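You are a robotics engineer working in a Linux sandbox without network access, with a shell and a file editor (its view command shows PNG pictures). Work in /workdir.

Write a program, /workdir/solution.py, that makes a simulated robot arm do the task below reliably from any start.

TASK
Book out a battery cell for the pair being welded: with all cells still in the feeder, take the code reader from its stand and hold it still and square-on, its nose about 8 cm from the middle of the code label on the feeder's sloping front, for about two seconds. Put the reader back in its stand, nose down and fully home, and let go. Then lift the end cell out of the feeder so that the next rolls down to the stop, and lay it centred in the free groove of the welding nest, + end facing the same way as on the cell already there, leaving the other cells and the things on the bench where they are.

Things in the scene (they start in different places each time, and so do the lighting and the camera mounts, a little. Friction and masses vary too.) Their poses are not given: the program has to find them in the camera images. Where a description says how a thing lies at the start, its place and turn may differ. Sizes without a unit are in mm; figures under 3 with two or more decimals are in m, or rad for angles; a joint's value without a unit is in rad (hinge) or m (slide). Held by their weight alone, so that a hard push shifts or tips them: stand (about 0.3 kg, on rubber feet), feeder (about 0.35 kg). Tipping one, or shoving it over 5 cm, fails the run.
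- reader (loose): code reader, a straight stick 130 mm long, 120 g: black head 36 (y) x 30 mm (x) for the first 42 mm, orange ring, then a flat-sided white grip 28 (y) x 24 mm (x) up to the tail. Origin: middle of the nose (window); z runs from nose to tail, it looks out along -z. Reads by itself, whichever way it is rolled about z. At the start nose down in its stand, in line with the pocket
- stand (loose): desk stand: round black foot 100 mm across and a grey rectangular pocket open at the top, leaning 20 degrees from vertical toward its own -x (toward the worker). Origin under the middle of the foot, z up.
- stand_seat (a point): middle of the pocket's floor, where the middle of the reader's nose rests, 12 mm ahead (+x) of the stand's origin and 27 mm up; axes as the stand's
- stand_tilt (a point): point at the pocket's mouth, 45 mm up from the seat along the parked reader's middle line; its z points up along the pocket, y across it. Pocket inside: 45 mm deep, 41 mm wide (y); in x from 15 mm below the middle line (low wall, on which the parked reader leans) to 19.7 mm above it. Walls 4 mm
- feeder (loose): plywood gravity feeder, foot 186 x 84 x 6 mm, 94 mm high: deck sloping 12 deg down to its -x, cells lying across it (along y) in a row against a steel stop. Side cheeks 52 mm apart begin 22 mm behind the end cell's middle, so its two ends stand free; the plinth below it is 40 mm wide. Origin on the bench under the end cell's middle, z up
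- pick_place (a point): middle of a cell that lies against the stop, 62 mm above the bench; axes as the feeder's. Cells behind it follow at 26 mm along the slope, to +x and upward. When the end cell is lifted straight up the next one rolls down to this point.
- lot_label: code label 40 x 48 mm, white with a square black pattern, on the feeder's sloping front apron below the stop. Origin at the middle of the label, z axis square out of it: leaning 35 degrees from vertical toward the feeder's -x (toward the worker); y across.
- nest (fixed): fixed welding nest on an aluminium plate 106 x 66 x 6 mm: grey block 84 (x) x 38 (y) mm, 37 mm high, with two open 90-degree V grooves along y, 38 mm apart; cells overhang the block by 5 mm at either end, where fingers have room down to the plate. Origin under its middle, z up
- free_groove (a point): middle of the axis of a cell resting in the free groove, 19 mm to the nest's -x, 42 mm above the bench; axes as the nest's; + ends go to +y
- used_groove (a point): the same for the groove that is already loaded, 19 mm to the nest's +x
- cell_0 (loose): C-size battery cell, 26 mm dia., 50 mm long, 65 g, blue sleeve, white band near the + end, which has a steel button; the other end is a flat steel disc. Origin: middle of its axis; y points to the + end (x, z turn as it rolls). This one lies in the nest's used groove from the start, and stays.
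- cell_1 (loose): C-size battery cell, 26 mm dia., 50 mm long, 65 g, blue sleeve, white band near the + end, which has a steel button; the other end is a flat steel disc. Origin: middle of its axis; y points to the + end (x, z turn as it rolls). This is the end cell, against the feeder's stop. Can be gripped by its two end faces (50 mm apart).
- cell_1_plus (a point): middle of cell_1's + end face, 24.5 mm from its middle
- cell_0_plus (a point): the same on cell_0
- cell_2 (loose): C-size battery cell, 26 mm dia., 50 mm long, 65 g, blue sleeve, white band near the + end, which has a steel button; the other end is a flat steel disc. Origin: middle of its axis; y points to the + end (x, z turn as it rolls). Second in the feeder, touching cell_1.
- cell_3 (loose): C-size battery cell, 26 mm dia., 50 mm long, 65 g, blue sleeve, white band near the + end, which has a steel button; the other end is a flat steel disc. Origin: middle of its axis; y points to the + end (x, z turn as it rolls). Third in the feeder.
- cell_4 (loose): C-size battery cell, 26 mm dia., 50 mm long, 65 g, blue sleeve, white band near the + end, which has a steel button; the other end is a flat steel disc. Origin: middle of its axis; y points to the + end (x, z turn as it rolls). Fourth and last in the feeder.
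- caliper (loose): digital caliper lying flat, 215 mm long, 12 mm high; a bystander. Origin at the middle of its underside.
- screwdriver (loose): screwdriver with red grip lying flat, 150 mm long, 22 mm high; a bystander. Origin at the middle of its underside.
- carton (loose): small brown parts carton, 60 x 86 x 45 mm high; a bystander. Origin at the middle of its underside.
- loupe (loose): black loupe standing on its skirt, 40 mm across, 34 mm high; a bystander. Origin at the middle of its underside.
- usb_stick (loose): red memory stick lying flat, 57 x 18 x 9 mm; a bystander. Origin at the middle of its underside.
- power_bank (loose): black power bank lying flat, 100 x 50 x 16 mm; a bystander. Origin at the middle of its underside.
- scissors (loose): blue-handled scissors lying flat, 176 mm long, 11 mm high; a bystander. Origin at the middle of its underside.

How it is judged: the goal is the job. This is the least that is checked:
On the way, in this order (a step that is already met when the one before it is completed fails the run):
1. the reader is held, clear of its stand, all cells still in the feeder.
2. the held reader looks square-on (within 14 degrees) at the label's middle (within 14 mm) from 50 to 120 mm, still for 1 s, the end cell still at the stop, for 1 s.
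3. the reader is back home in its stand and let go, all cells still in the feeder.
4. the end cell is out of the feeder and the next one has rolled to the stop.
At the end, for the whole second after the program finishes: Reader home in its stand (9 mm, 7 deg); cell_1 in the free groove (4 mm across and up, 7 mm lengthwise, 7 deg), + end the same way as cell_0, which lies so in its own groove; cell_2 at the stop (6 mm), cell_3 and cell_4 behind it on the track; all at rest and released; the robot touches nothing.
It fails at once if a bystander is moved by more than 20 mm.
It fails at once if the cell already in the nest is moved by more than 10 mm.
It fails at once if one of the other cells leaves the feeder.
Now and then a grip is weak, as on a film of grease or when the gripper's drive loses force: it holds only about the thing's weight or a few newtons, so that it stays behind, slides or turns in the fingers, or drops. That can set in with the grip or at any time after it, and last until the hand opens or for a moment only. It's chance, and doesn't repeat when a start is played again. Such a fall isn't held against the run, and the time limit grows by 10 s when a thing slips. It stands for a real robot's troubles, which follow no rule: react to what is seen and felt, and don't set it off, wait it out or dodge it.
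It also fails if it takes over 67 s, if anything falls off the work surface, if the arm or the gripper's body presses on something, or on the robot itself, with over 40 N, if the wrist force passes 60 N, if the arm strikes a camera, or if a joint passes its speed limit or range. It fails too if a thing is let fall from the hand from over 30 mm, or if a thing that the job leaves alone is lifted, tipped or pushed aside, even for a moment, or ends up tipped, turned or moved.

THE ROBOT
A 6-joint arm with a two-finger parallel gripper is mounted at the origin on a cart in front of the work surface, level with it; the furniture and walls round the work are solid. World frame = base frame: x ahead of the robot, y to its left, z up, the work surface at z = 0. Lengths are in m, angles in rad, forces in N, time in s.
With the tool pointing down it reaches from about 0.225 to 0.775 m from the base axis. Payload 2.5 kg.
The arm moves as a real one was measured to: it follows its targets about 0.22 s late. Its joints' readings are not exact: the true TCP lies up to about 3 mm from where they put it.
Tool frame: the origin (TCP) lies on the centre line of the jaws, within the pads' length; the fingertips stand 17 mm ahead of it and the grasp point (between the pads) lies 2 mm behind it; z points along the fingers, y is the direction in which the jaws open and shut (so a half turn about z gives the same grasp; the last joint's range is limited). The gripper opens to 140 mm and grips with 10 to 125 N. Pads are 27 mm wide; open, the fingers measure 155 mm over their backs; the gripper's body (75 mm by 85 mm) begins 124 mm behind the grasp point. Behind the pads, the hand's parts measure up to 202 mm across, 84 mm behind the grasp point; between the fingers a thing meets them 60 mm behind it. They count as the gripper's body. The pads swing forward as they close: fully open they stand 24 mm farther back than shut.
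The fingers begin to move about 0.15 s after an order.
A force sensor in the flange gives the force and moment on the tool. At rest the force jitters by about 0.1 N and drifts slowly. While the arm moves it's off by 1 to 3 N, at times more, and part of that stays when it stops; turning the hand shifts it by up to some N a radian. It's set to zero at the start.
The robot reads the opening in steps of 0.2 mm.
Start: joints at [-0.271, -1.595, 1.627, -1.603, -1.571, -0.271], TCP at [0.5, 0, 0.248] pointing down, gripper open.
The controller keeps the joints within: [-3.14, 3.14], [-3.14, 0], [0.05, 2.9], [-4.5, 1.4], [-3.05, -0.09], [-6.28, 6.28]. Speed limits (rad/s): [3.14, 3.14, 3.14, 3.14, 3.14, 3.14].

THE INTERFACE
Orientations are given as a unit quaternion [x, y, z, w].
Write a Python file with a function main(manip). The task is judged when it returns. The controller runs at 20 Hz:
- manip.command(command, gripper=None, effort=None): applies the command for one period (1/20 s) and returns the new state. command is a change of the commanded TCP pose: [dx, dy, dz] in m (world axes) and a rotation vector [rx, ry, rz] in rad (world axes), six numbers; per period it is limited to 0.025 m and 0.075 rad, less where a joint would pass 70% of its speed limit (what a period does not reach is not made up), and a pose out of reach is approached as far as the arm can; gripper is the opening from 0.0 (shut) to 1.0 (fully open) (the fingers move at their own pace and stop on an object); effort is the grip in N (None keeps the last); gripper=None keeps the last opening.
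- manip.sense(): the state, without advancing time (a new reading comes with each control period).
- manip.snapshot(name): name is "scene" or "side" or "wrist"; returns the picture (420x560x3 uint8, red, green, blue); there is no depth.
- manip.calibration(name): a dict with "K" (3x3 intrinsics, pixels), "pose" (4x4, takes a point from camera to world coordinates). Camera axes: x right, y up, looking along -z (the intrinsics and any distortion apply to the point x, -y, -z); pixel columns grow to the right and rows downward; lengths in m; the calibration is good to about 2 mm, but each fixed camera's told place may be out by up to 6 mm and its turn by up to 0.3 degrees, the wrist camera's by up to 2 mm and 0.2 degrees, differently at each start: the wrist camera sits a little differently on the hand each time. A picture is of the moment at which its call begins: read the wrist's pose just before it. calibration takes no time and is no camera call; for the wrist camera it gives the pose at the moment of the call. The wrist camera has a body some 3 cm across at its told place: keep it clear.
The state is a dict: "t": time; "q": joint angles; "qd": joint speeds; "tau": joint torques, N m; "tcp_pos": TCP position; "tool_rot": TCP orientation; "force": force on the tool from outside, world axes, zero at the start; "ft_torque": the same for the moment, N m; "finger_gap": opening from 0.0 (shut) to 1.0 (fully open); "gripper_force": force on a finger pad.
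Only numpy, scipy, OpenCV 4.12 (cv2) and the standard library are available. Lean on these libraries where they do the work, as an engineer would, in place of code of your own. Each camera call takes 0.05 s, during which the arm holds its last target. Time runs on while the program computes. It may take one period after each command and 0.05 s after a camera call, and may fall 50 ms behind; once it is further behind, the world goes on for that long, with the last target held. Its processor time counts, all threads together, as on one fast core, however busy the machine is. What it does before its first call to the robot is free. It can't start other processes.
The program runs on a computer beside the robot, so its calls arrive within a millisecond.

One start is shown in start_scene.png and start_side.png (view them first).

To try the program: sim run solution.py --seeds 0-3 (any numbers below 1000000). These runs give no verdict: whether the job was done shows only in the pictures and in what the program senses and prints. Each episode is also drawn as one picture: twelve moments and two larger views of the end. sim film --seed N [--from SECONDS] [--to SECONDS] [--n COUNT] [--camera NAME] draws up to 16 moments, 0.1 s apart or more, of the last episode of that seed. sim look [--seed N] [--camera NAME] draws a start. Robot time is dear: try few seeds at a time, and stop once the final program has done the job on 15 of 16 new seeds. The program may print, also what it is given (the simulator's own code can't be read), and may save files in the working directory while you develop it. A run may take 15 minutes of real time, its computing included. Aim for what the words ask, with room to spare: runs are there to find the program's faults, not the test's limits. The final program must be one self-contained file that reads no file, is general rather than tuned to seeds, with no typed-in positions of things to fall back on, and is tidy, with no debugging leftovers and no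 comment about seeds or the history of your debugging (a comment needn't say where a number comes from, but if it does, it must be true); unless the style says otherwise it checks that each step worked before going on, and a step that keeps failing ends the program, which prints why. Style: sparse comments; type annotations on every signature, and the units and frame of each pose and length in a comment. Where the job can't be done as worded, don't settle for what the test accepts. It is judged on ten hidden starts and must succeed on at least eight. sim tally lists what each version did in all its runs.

View /workdir/start_scene.png

View /workdir/start_side.png

```bash
cd /workdir; ls -la; sim --help; sim run --help; sim look --help; sim film --help; python3 -V; nproc
```

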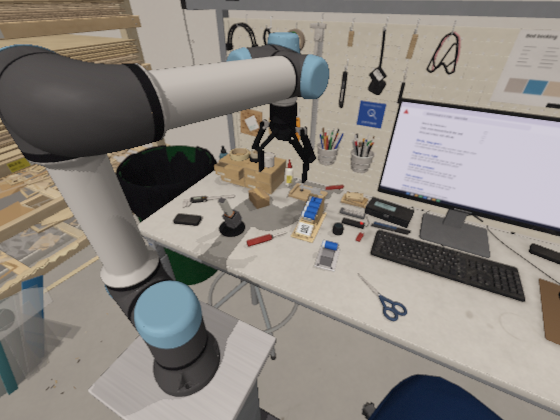

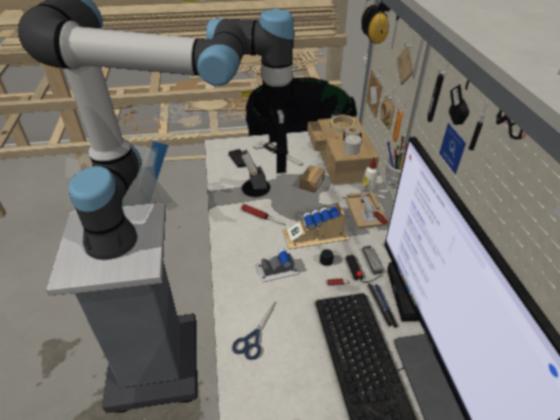

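```text
total 572
drwxr-xr-x  3 agent agent   4096 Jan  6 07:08 .
drwxr-xr-x 23 root  root    4096 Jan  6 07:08 ..
drwxr-xr-x  2 agent agent   4096 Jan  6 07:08 pics
-rw-r--r--  1 agent agent 301238 Jan  1  1970 start_scene.png
-rw-r--r--  1 agent agent 268490 Jan  1  1970 start_side.png
usage: sim [-h] {run,look,film,tally} ...

positional arguments:
  {run,look,film,tally}

options:
  -h, --help            show this help message and exit
usage: sim run [-h] [--seeds SEEDS] [--film] program

positional arguments:
  program

options:
  -h, --help     show this help message and exit
  --seeds SEEDS
  --film
usage: sim look [-h] [--seed SEED] [--camera CAMERA]

options:
  -h, --help       show this help message and exit
  --seed SEED
  --camera CAMERA
usage: sim film [-h] [--seed SEED] [--from START] [--to STOP] [--n N]
                [--camera CAMERA]

options:
  -h, --help       show this help message and exit
  --seed SEED
  --from START
  --to STOP
  --n N
  --camera CAMERA
Python 3.13.15
4
```

```bash
cd /workdir; for s in 0 1 2 3 4 5; do for c in scene side wrist; do sim look --seed $s --camera $c; done; done; ls pics; python3 -c "import cv2, scipy, numpy; print(cv2.__version__, scipy.__version__, numpy.__version__)"; python3 -c "import matplotlib"; sim tally
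```

```text
picture: /workdir/pics/look_1.png
picture: /workdir/pics/look_2.png
picture: /workdir/pics/look_3.png
picture: /workdir/pics/look_4.png
picture: /workdir/pics/look_5.png
picture: /workdir/pics/look_6.png
picture: /workdir/pics/look_7.png
picture: /workdir/pics/look_8.png
picture: /workdir/pics/look_9.png
picture: /workdir/pics/look_10.png
picture: /workdir/pics/look_11.png
picture: /workdir/pics/look_12.png
picture: /workdir/pics/look_13.png
picture: /workdir/pics/look_14.png
picture: /workdir/pics/look_15.png
picture: /workdir/pics/look_16.png
picture: /workdir/pics/look_17.png
picture: /workdir/pics/look_18.png
look_1.png
look_10.png
look_11.png
look_12.png
look_13.png
look_14.png
look_15.png
look_16.png
look_17.png
look_18.png
look_2.png
look_3.png
look_4.png
look_5.png
look_6.png
look_7.png
look_8.png
look_9.png
4.12.0 1.16.1 2.3.5
no runs yet
Traceback (most recent call last):
  File "<string>", line 1, in <module>
    import matplotlib
ModuleNotFoundError: No module named 'matplotlib'
```

```bash
cd /workdir; mkdir -p dev; cat > dev/m.py <<E
import cv2,numpy as np
ims=[cv2.imread(f'pics/look_{i}.png') for i in range(1,19)]
print(ims[0].shape)
for k in range(2):
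  cv2.imwrite(f'dev/m{k}.png',np.vstack([np.hstack(ims[9*k+3*i:9*k+3*i+3]) for i in range(3)]))
E
python3 dev/m.py
```

View /workdir/dev/m0.png

View /workdir/dev/m1.png

```text
(420, 560, 3)
```

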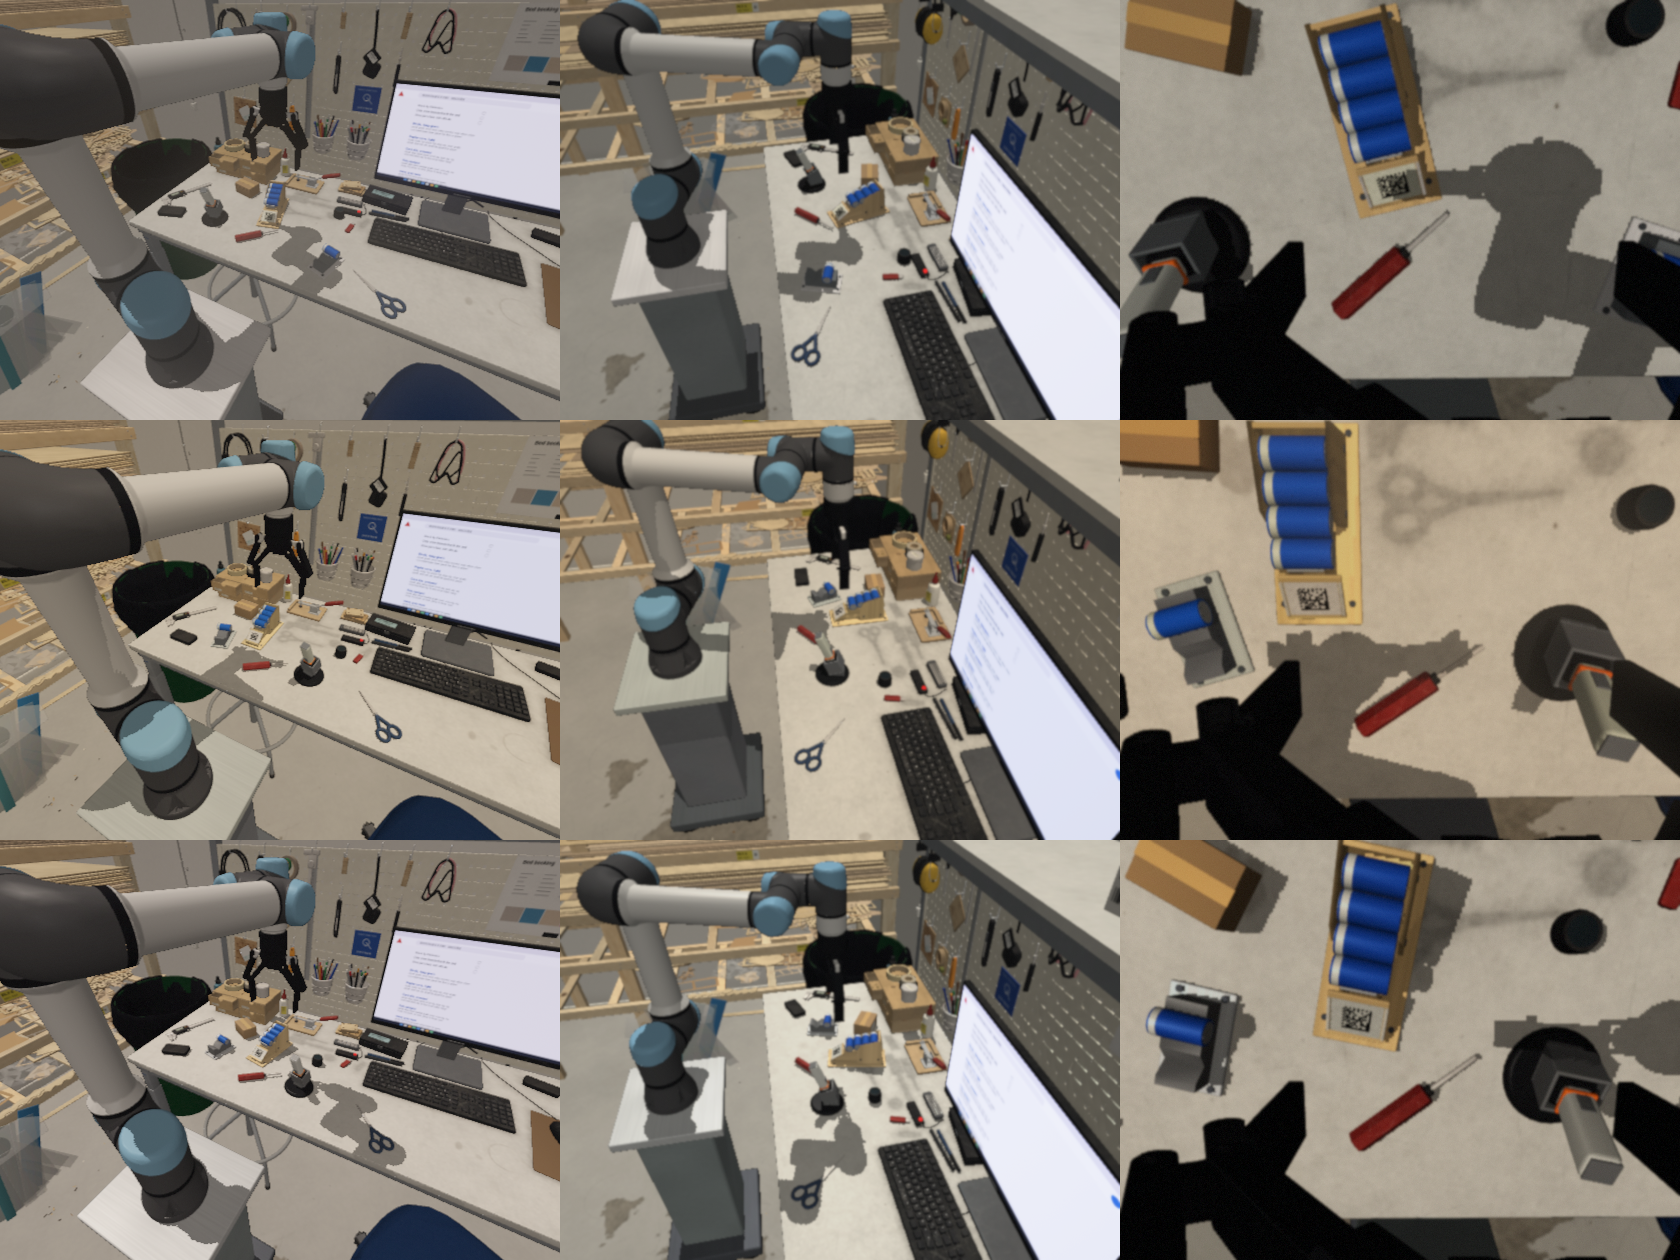

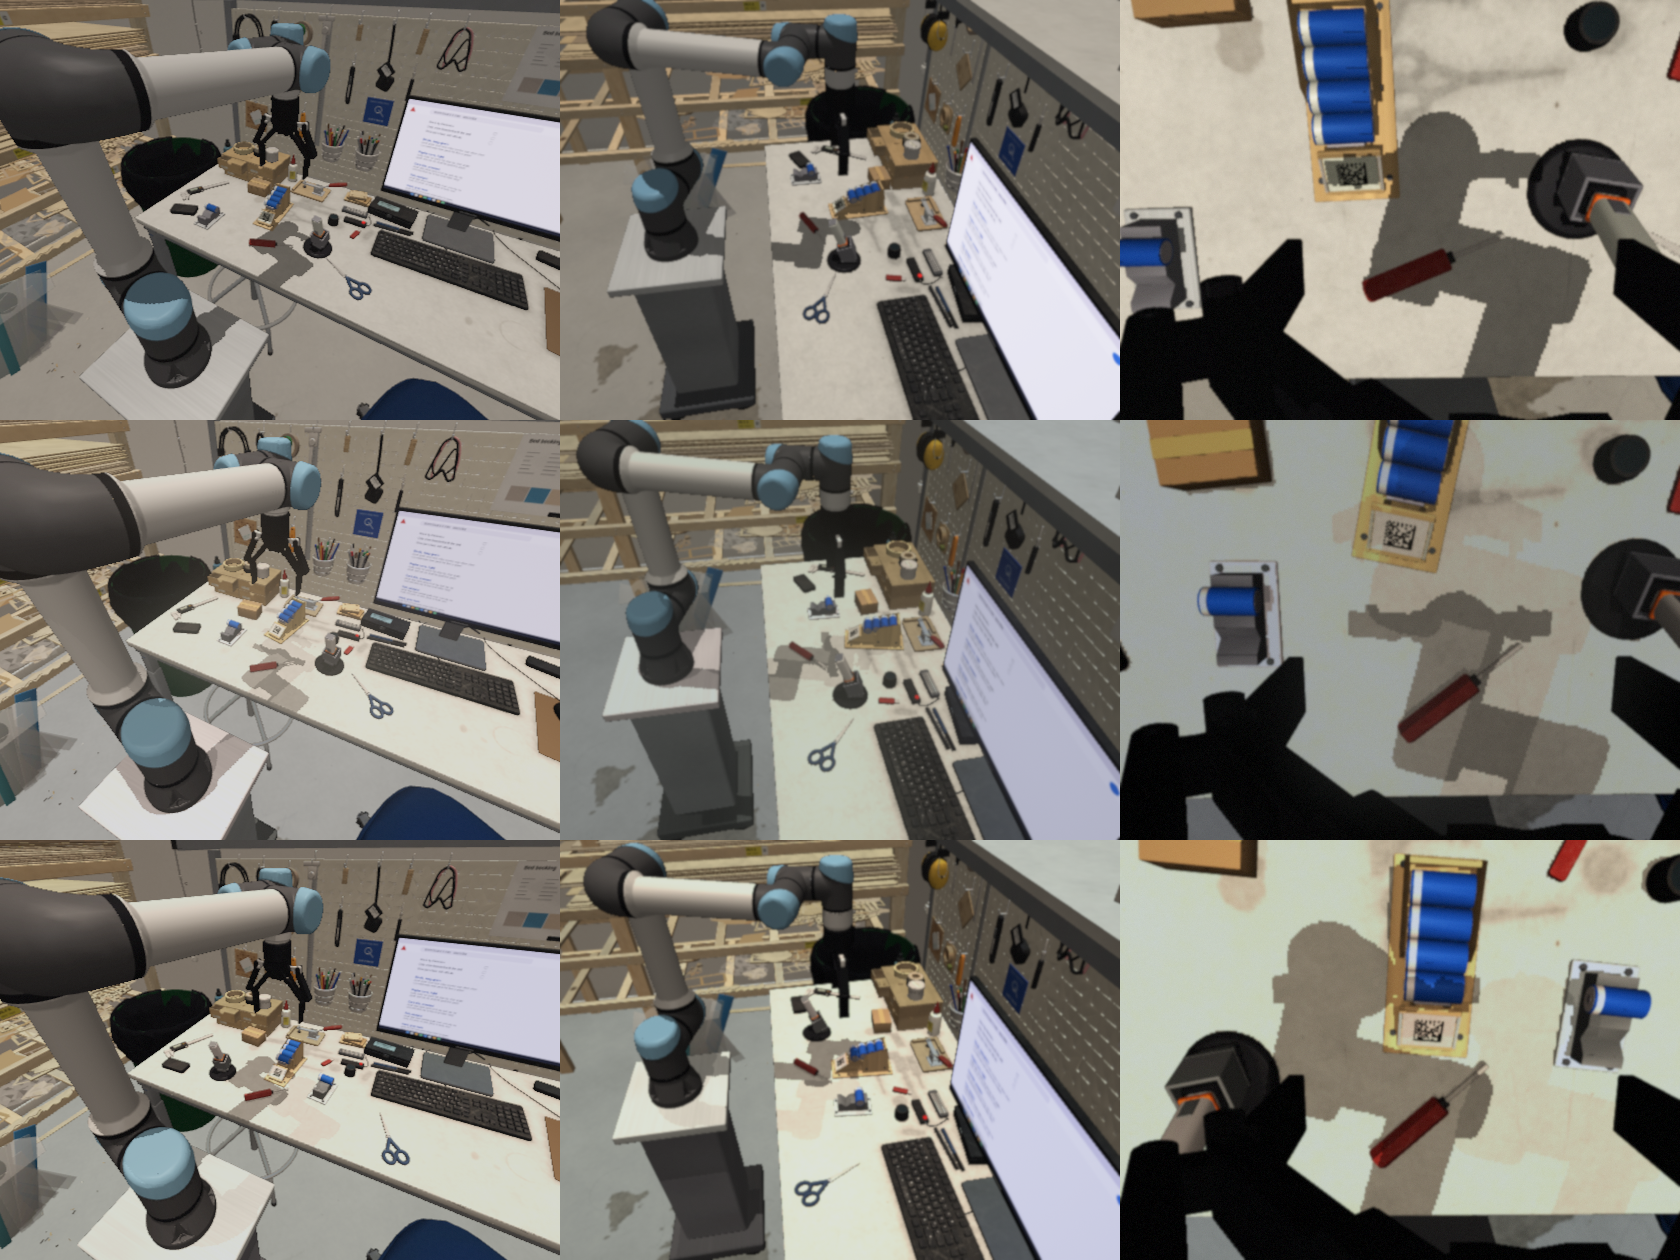

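```bash
cd /workdir; cat > dev/probe.py <<'E'
import numpy as np, cv2, pickle, time
from scipy.spatial.transform import Rotation as R
def main(m):
    np.set_printoptions(precision=4,suppress=True)
    s=m.sense(); print(s)
    for n in ['scene','side','wrist']: print(n,m.calibration(n))
    T=np.eye(4);T[:3,:3]=R.from_quat(s['tool_rot']).as_matrix();T[:3,3]=s['tcp_pos']
    print(np.linalg.inv(T)@m.calibration('wrist')['pose'])
    print([a for a in dir(m) if a[0]!='_'])
E
sim run dev/probe.py --seeds 0
```

```text
seed 0: ran (1.3 s)
  peaks (forces smoothed over 0.04 s; joint_speed as a share of its limit): {'wrist_N': 0.03, 'joint_speed': 0.0}
  printed:
    {'t': 0.0, 'q': array([-0.2713, -1.5945,  1.6272, -1.6035, -1.5708, -0.2713]), 'qd': array([ 0.0003, -0.0002, -0.0005, -0.0006, -0.0005, -0.0001]), 'tau': array([  0.0067, -22.5477, -23.7054,  -2.6452,  -0.0029,   0.0032]), 'tcp_pos': array([0.5   , 0.    , 0.2482]), 'tool_rot': array([ 1., -0.,  0.,  0.]), 'force': array([0., 0., 0.]), 'ft_torque': array([-0.    , -0.0006,  0.0003]), 'gripper_force': 0.0, 'finger_gap': 0.9997499999999999}
    scene {'K': array([[283.2634,   0.    , 278.9764],
           [  0.    , 283.2634, 210.764 ],
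           [  0.    ,   0.    ,   1.    ]]), 'pose': array([[ 0.4429,  0.5651, -0.696 , -0.1766],
           [-0.8962,  0.256 , -0.3624, -0.3648],
           [-0.0266,  0.7843,  0.6198,  0.6762],
           [ 0.    ,  0.    ,  0.    ,  1.    ]])}
    side {'K': array([[436.9867,   0.    , 283.5412],
           [  0.    , 436.9867, 207.52  ],
           [  0.    ,   0.    ,   1.    ]]), 'pose': array([[ 0.9807,  0.1381, -0.1382,  0.3273],
           [-0.1945,  0.6224, -0.7582, -0.9978],
           [-0.0187,  0.7704,  0.6373,  0.9098],
           [ 0.    ,  0.    ,  0.    ,  1.    ]])}
    wrist {'K': array([[462.4945,   0.    , 287.6785],
           [  0.    , 462.4945, 210.9423],
           [  0.    ,   0.    ,   1.    ]]), 'pose': array([[-0.0005,  0.9797,  0.2004,  0.5655],
           [-1.    , -0.0004, -0.0005,  0.0218],
           [-0.0004, -0.2004,  0.9797,  0.4558],
           [ 0.    ,  0.    ,  0.    ,  1.    ]])}
    [[-0.0005  0.9797  0.2004  0.0655]
     [ 1.      0.0004  0.0005 -0.0218]
     [ 0.0004  0.2004 -0.9797 -0.2076]
     [ 0.      0.      0.      1.    ]]
    ['PlanningError', 'calibration', 'command', 'sense', 'snapshot']
1 run
```

```bash
cd /workdir; cat > dev/probe.py <<'E'
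import numpy as np, cv2, pickle, time, os
from scipy.spatial.transform import Rotation as R
def main(m):
    np.set_printoptions(precision=4,suppress=True)
    s=m.sense(); cur=[s['tcp_pos'].copy(),R.from_quat(s['tool_rot'])]
    D=R.from_quat([1,0,0,0]); out=[]; log=[]
    def go(p,r,g=None):
        p=np.array(p); d=p-cur[0]; w=(r*cur[1].inv()).as_rotvec()
        n=int(max(np.linalg.norm(d)/0.3*1.57,np.linalg.norm(w)/1.2*1.57,0.5)*20)
        u=np.diff((1-np.cos(np.linspace(0,np.pi,n+1)))/2)
        for a in list(u)+[0]*12:
            s=m.command(np.r_[d*a,w*a],gripper=g); log.append(s)
            if a==0 and len(out)==3: print(s['t'],s['tcp_pos']-p,s['force'])
        cur[:]=[p,r]
    def snap(n='wrist'):
        s=m.sense(); c=m.calibration(n); out.append(dict(n=n,s=s,c=c,im=m.snapshot(n)))
    snap('scene');snap('side');snap()
    go([.47,0,.36],D);snap()
    go([.42,.21,.21],D);snap()
    go([.47,.0,.20],D);snap()
    go([.42,-.21,.21],D);snap()
    t=R.from_euler('y',-25,degrees=True)*D
    go([.38,-.21,.21],t);snap()
    go([.42,0,.18],t);snap()
    go([.38,.21,.21],t);snap()
    for yaw,y in((-70,.21),(-70,.02),(-70,-.17)):
        go([.5,y+.05,.21],R.from_euler('z',yaw,degrees=True)*t);snap()
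    go([.47,.0,.25],D)
    for g in (.5,.36,.2,0):
        go([.47,.0,.25],D,g);snap()
    k=len([f for f in os.listdir('dev') if f.startswith('d') and f.endswith('.pkl')])
    pickle.dump((out,log),open(f'dev/d{k}.pkl','wb'))
E
sim run dev/probe.py --seeds 0-1; ls dev; cat > dev/m.py <<E
import cv2,numpy as np,pickle
for k in range(2):
  o,l=pickle.load(open(f'dev/d{k}.pkl','rb'))
  ims=[v['im'][...,::-1] for v in o[3:]]
  ims=ims[:11]+ims[-1:]
  cv2.imwrite(f'dev/m{k}.png',np.vstack([np.hstack(ims[3*i:3*i+3]) for i in range(4)]))
E
python3 dev/m.py
```

View /workdir/dev/m0.png

View /workdir/dev/m1.png

```text
seed 0: ran (25.15 s)
  peaks (forces smoothed over 0.04 s; joint_speed as a share of its limit): {'wrist_N': 1.51, 'joint_speed': 0.45}
  printed:
    0.8 [ 0.0076 -0.0003 -0.0239] [-0.7158  0.3946  0.4791]
    0.85 [ 0.0054 -0.0003 -0.0163] [ 0.0396 -0.5818  1.0243]
    0.9 [ 0.0038 -0.0002 -0.0108] [-0.4759  0.058   0.2352]
    0.95 [ 0.0025 -0.0002 -0.0071] [-0.4352 -0.5675  0.1027]
    1.0 [ 0.0017 -0.0001 -0.0046] [ 0.1135  0.3564 -0.4633]
    1.05 [ 0.0011 -0.0001 -0.003 ] [-0.1168  0.1186 -0.2507]
    1.1 [ 0.0007 -0.0001 -0.0019] [-0.0661  0.0439 -0.4313]
    1.15 [ 0.0005 -0.     -0.0012] [ 0.1599  0.0915 -0.629 ]
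    1.2 [ 0.0003 -0.     -0.0008] [ 0.3176  0.4689 -0.6711]
    1.25 [ 0.0002 -0.     -0.0005] [ 0.1215  0.0076 -0.5167]
    1.3 [ 0.0001 -0.     -0.0003] [ 0.1273 -0.1216 -0.2352]
    1.35 [ 0.0001 -0.     -0.0002] [ 0.2199 -0.2562 -0.1813]
seed 1: ran (25.15 s)
  peaks (forces smoothed over 0.04 s; joint_speed as a share of its limit): {'wrist_N': 1.51, 'joint_speed': 0.45}
  printed:
    0.8 [ 0.0076 -0.0004 -0.0239] [-0.2641 -0.1968  0.8741]
    0.85 [ 0.0054 -0.0003 -0.0163] [-0.3947 -0.1752  1.129 ]
    0.9 [ 0.0038 -0.0002 -0.0108] [0.0146 0.6868 0.8779]
    0.95 [ 0.0026 -0.0002 -0.0071] [-0.1392  0.7542  0.3518]
    1.0 [ 0.0017 -0.0001 -0.0046] [-0.049   0.1837  0.9595]
    1.05 [ 0.0011 -0.0001 -0.003 ] [ 0.026  -0.2804  0.4239]
    1.1 [ 0.0007 -0.0001 -0.0019] [ 0.0542 -0.1304 -0.1077]
    1.15 [ 0.0005 -0.     -0.0012] [ 0.3165  0.2182 -0.4017]
    1.2 [ 0.0003 -0.     -0.0008] [ 0.3052  0.4032 -0.1325]
    1.25 [ 0.0002 -0.     -0.0005] [0.5133 0.1802 0.1849]
    1.3 [ 0.0001 -0.     -0.0003] [0.3383 0.2039 0.2719]
    1.35 [ 0.0001 -0.     -0.0002] [0.4391 0.0818 0.1432]
seed 0 drawn, picture: /workdir/pics/film_3_0.png
seed 1 drawn, picture: /workdir/pics/film_3_1.png
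2 run
d0.pkl
d1.pkl
m.py
m0.png
m1.png
probe.py
```

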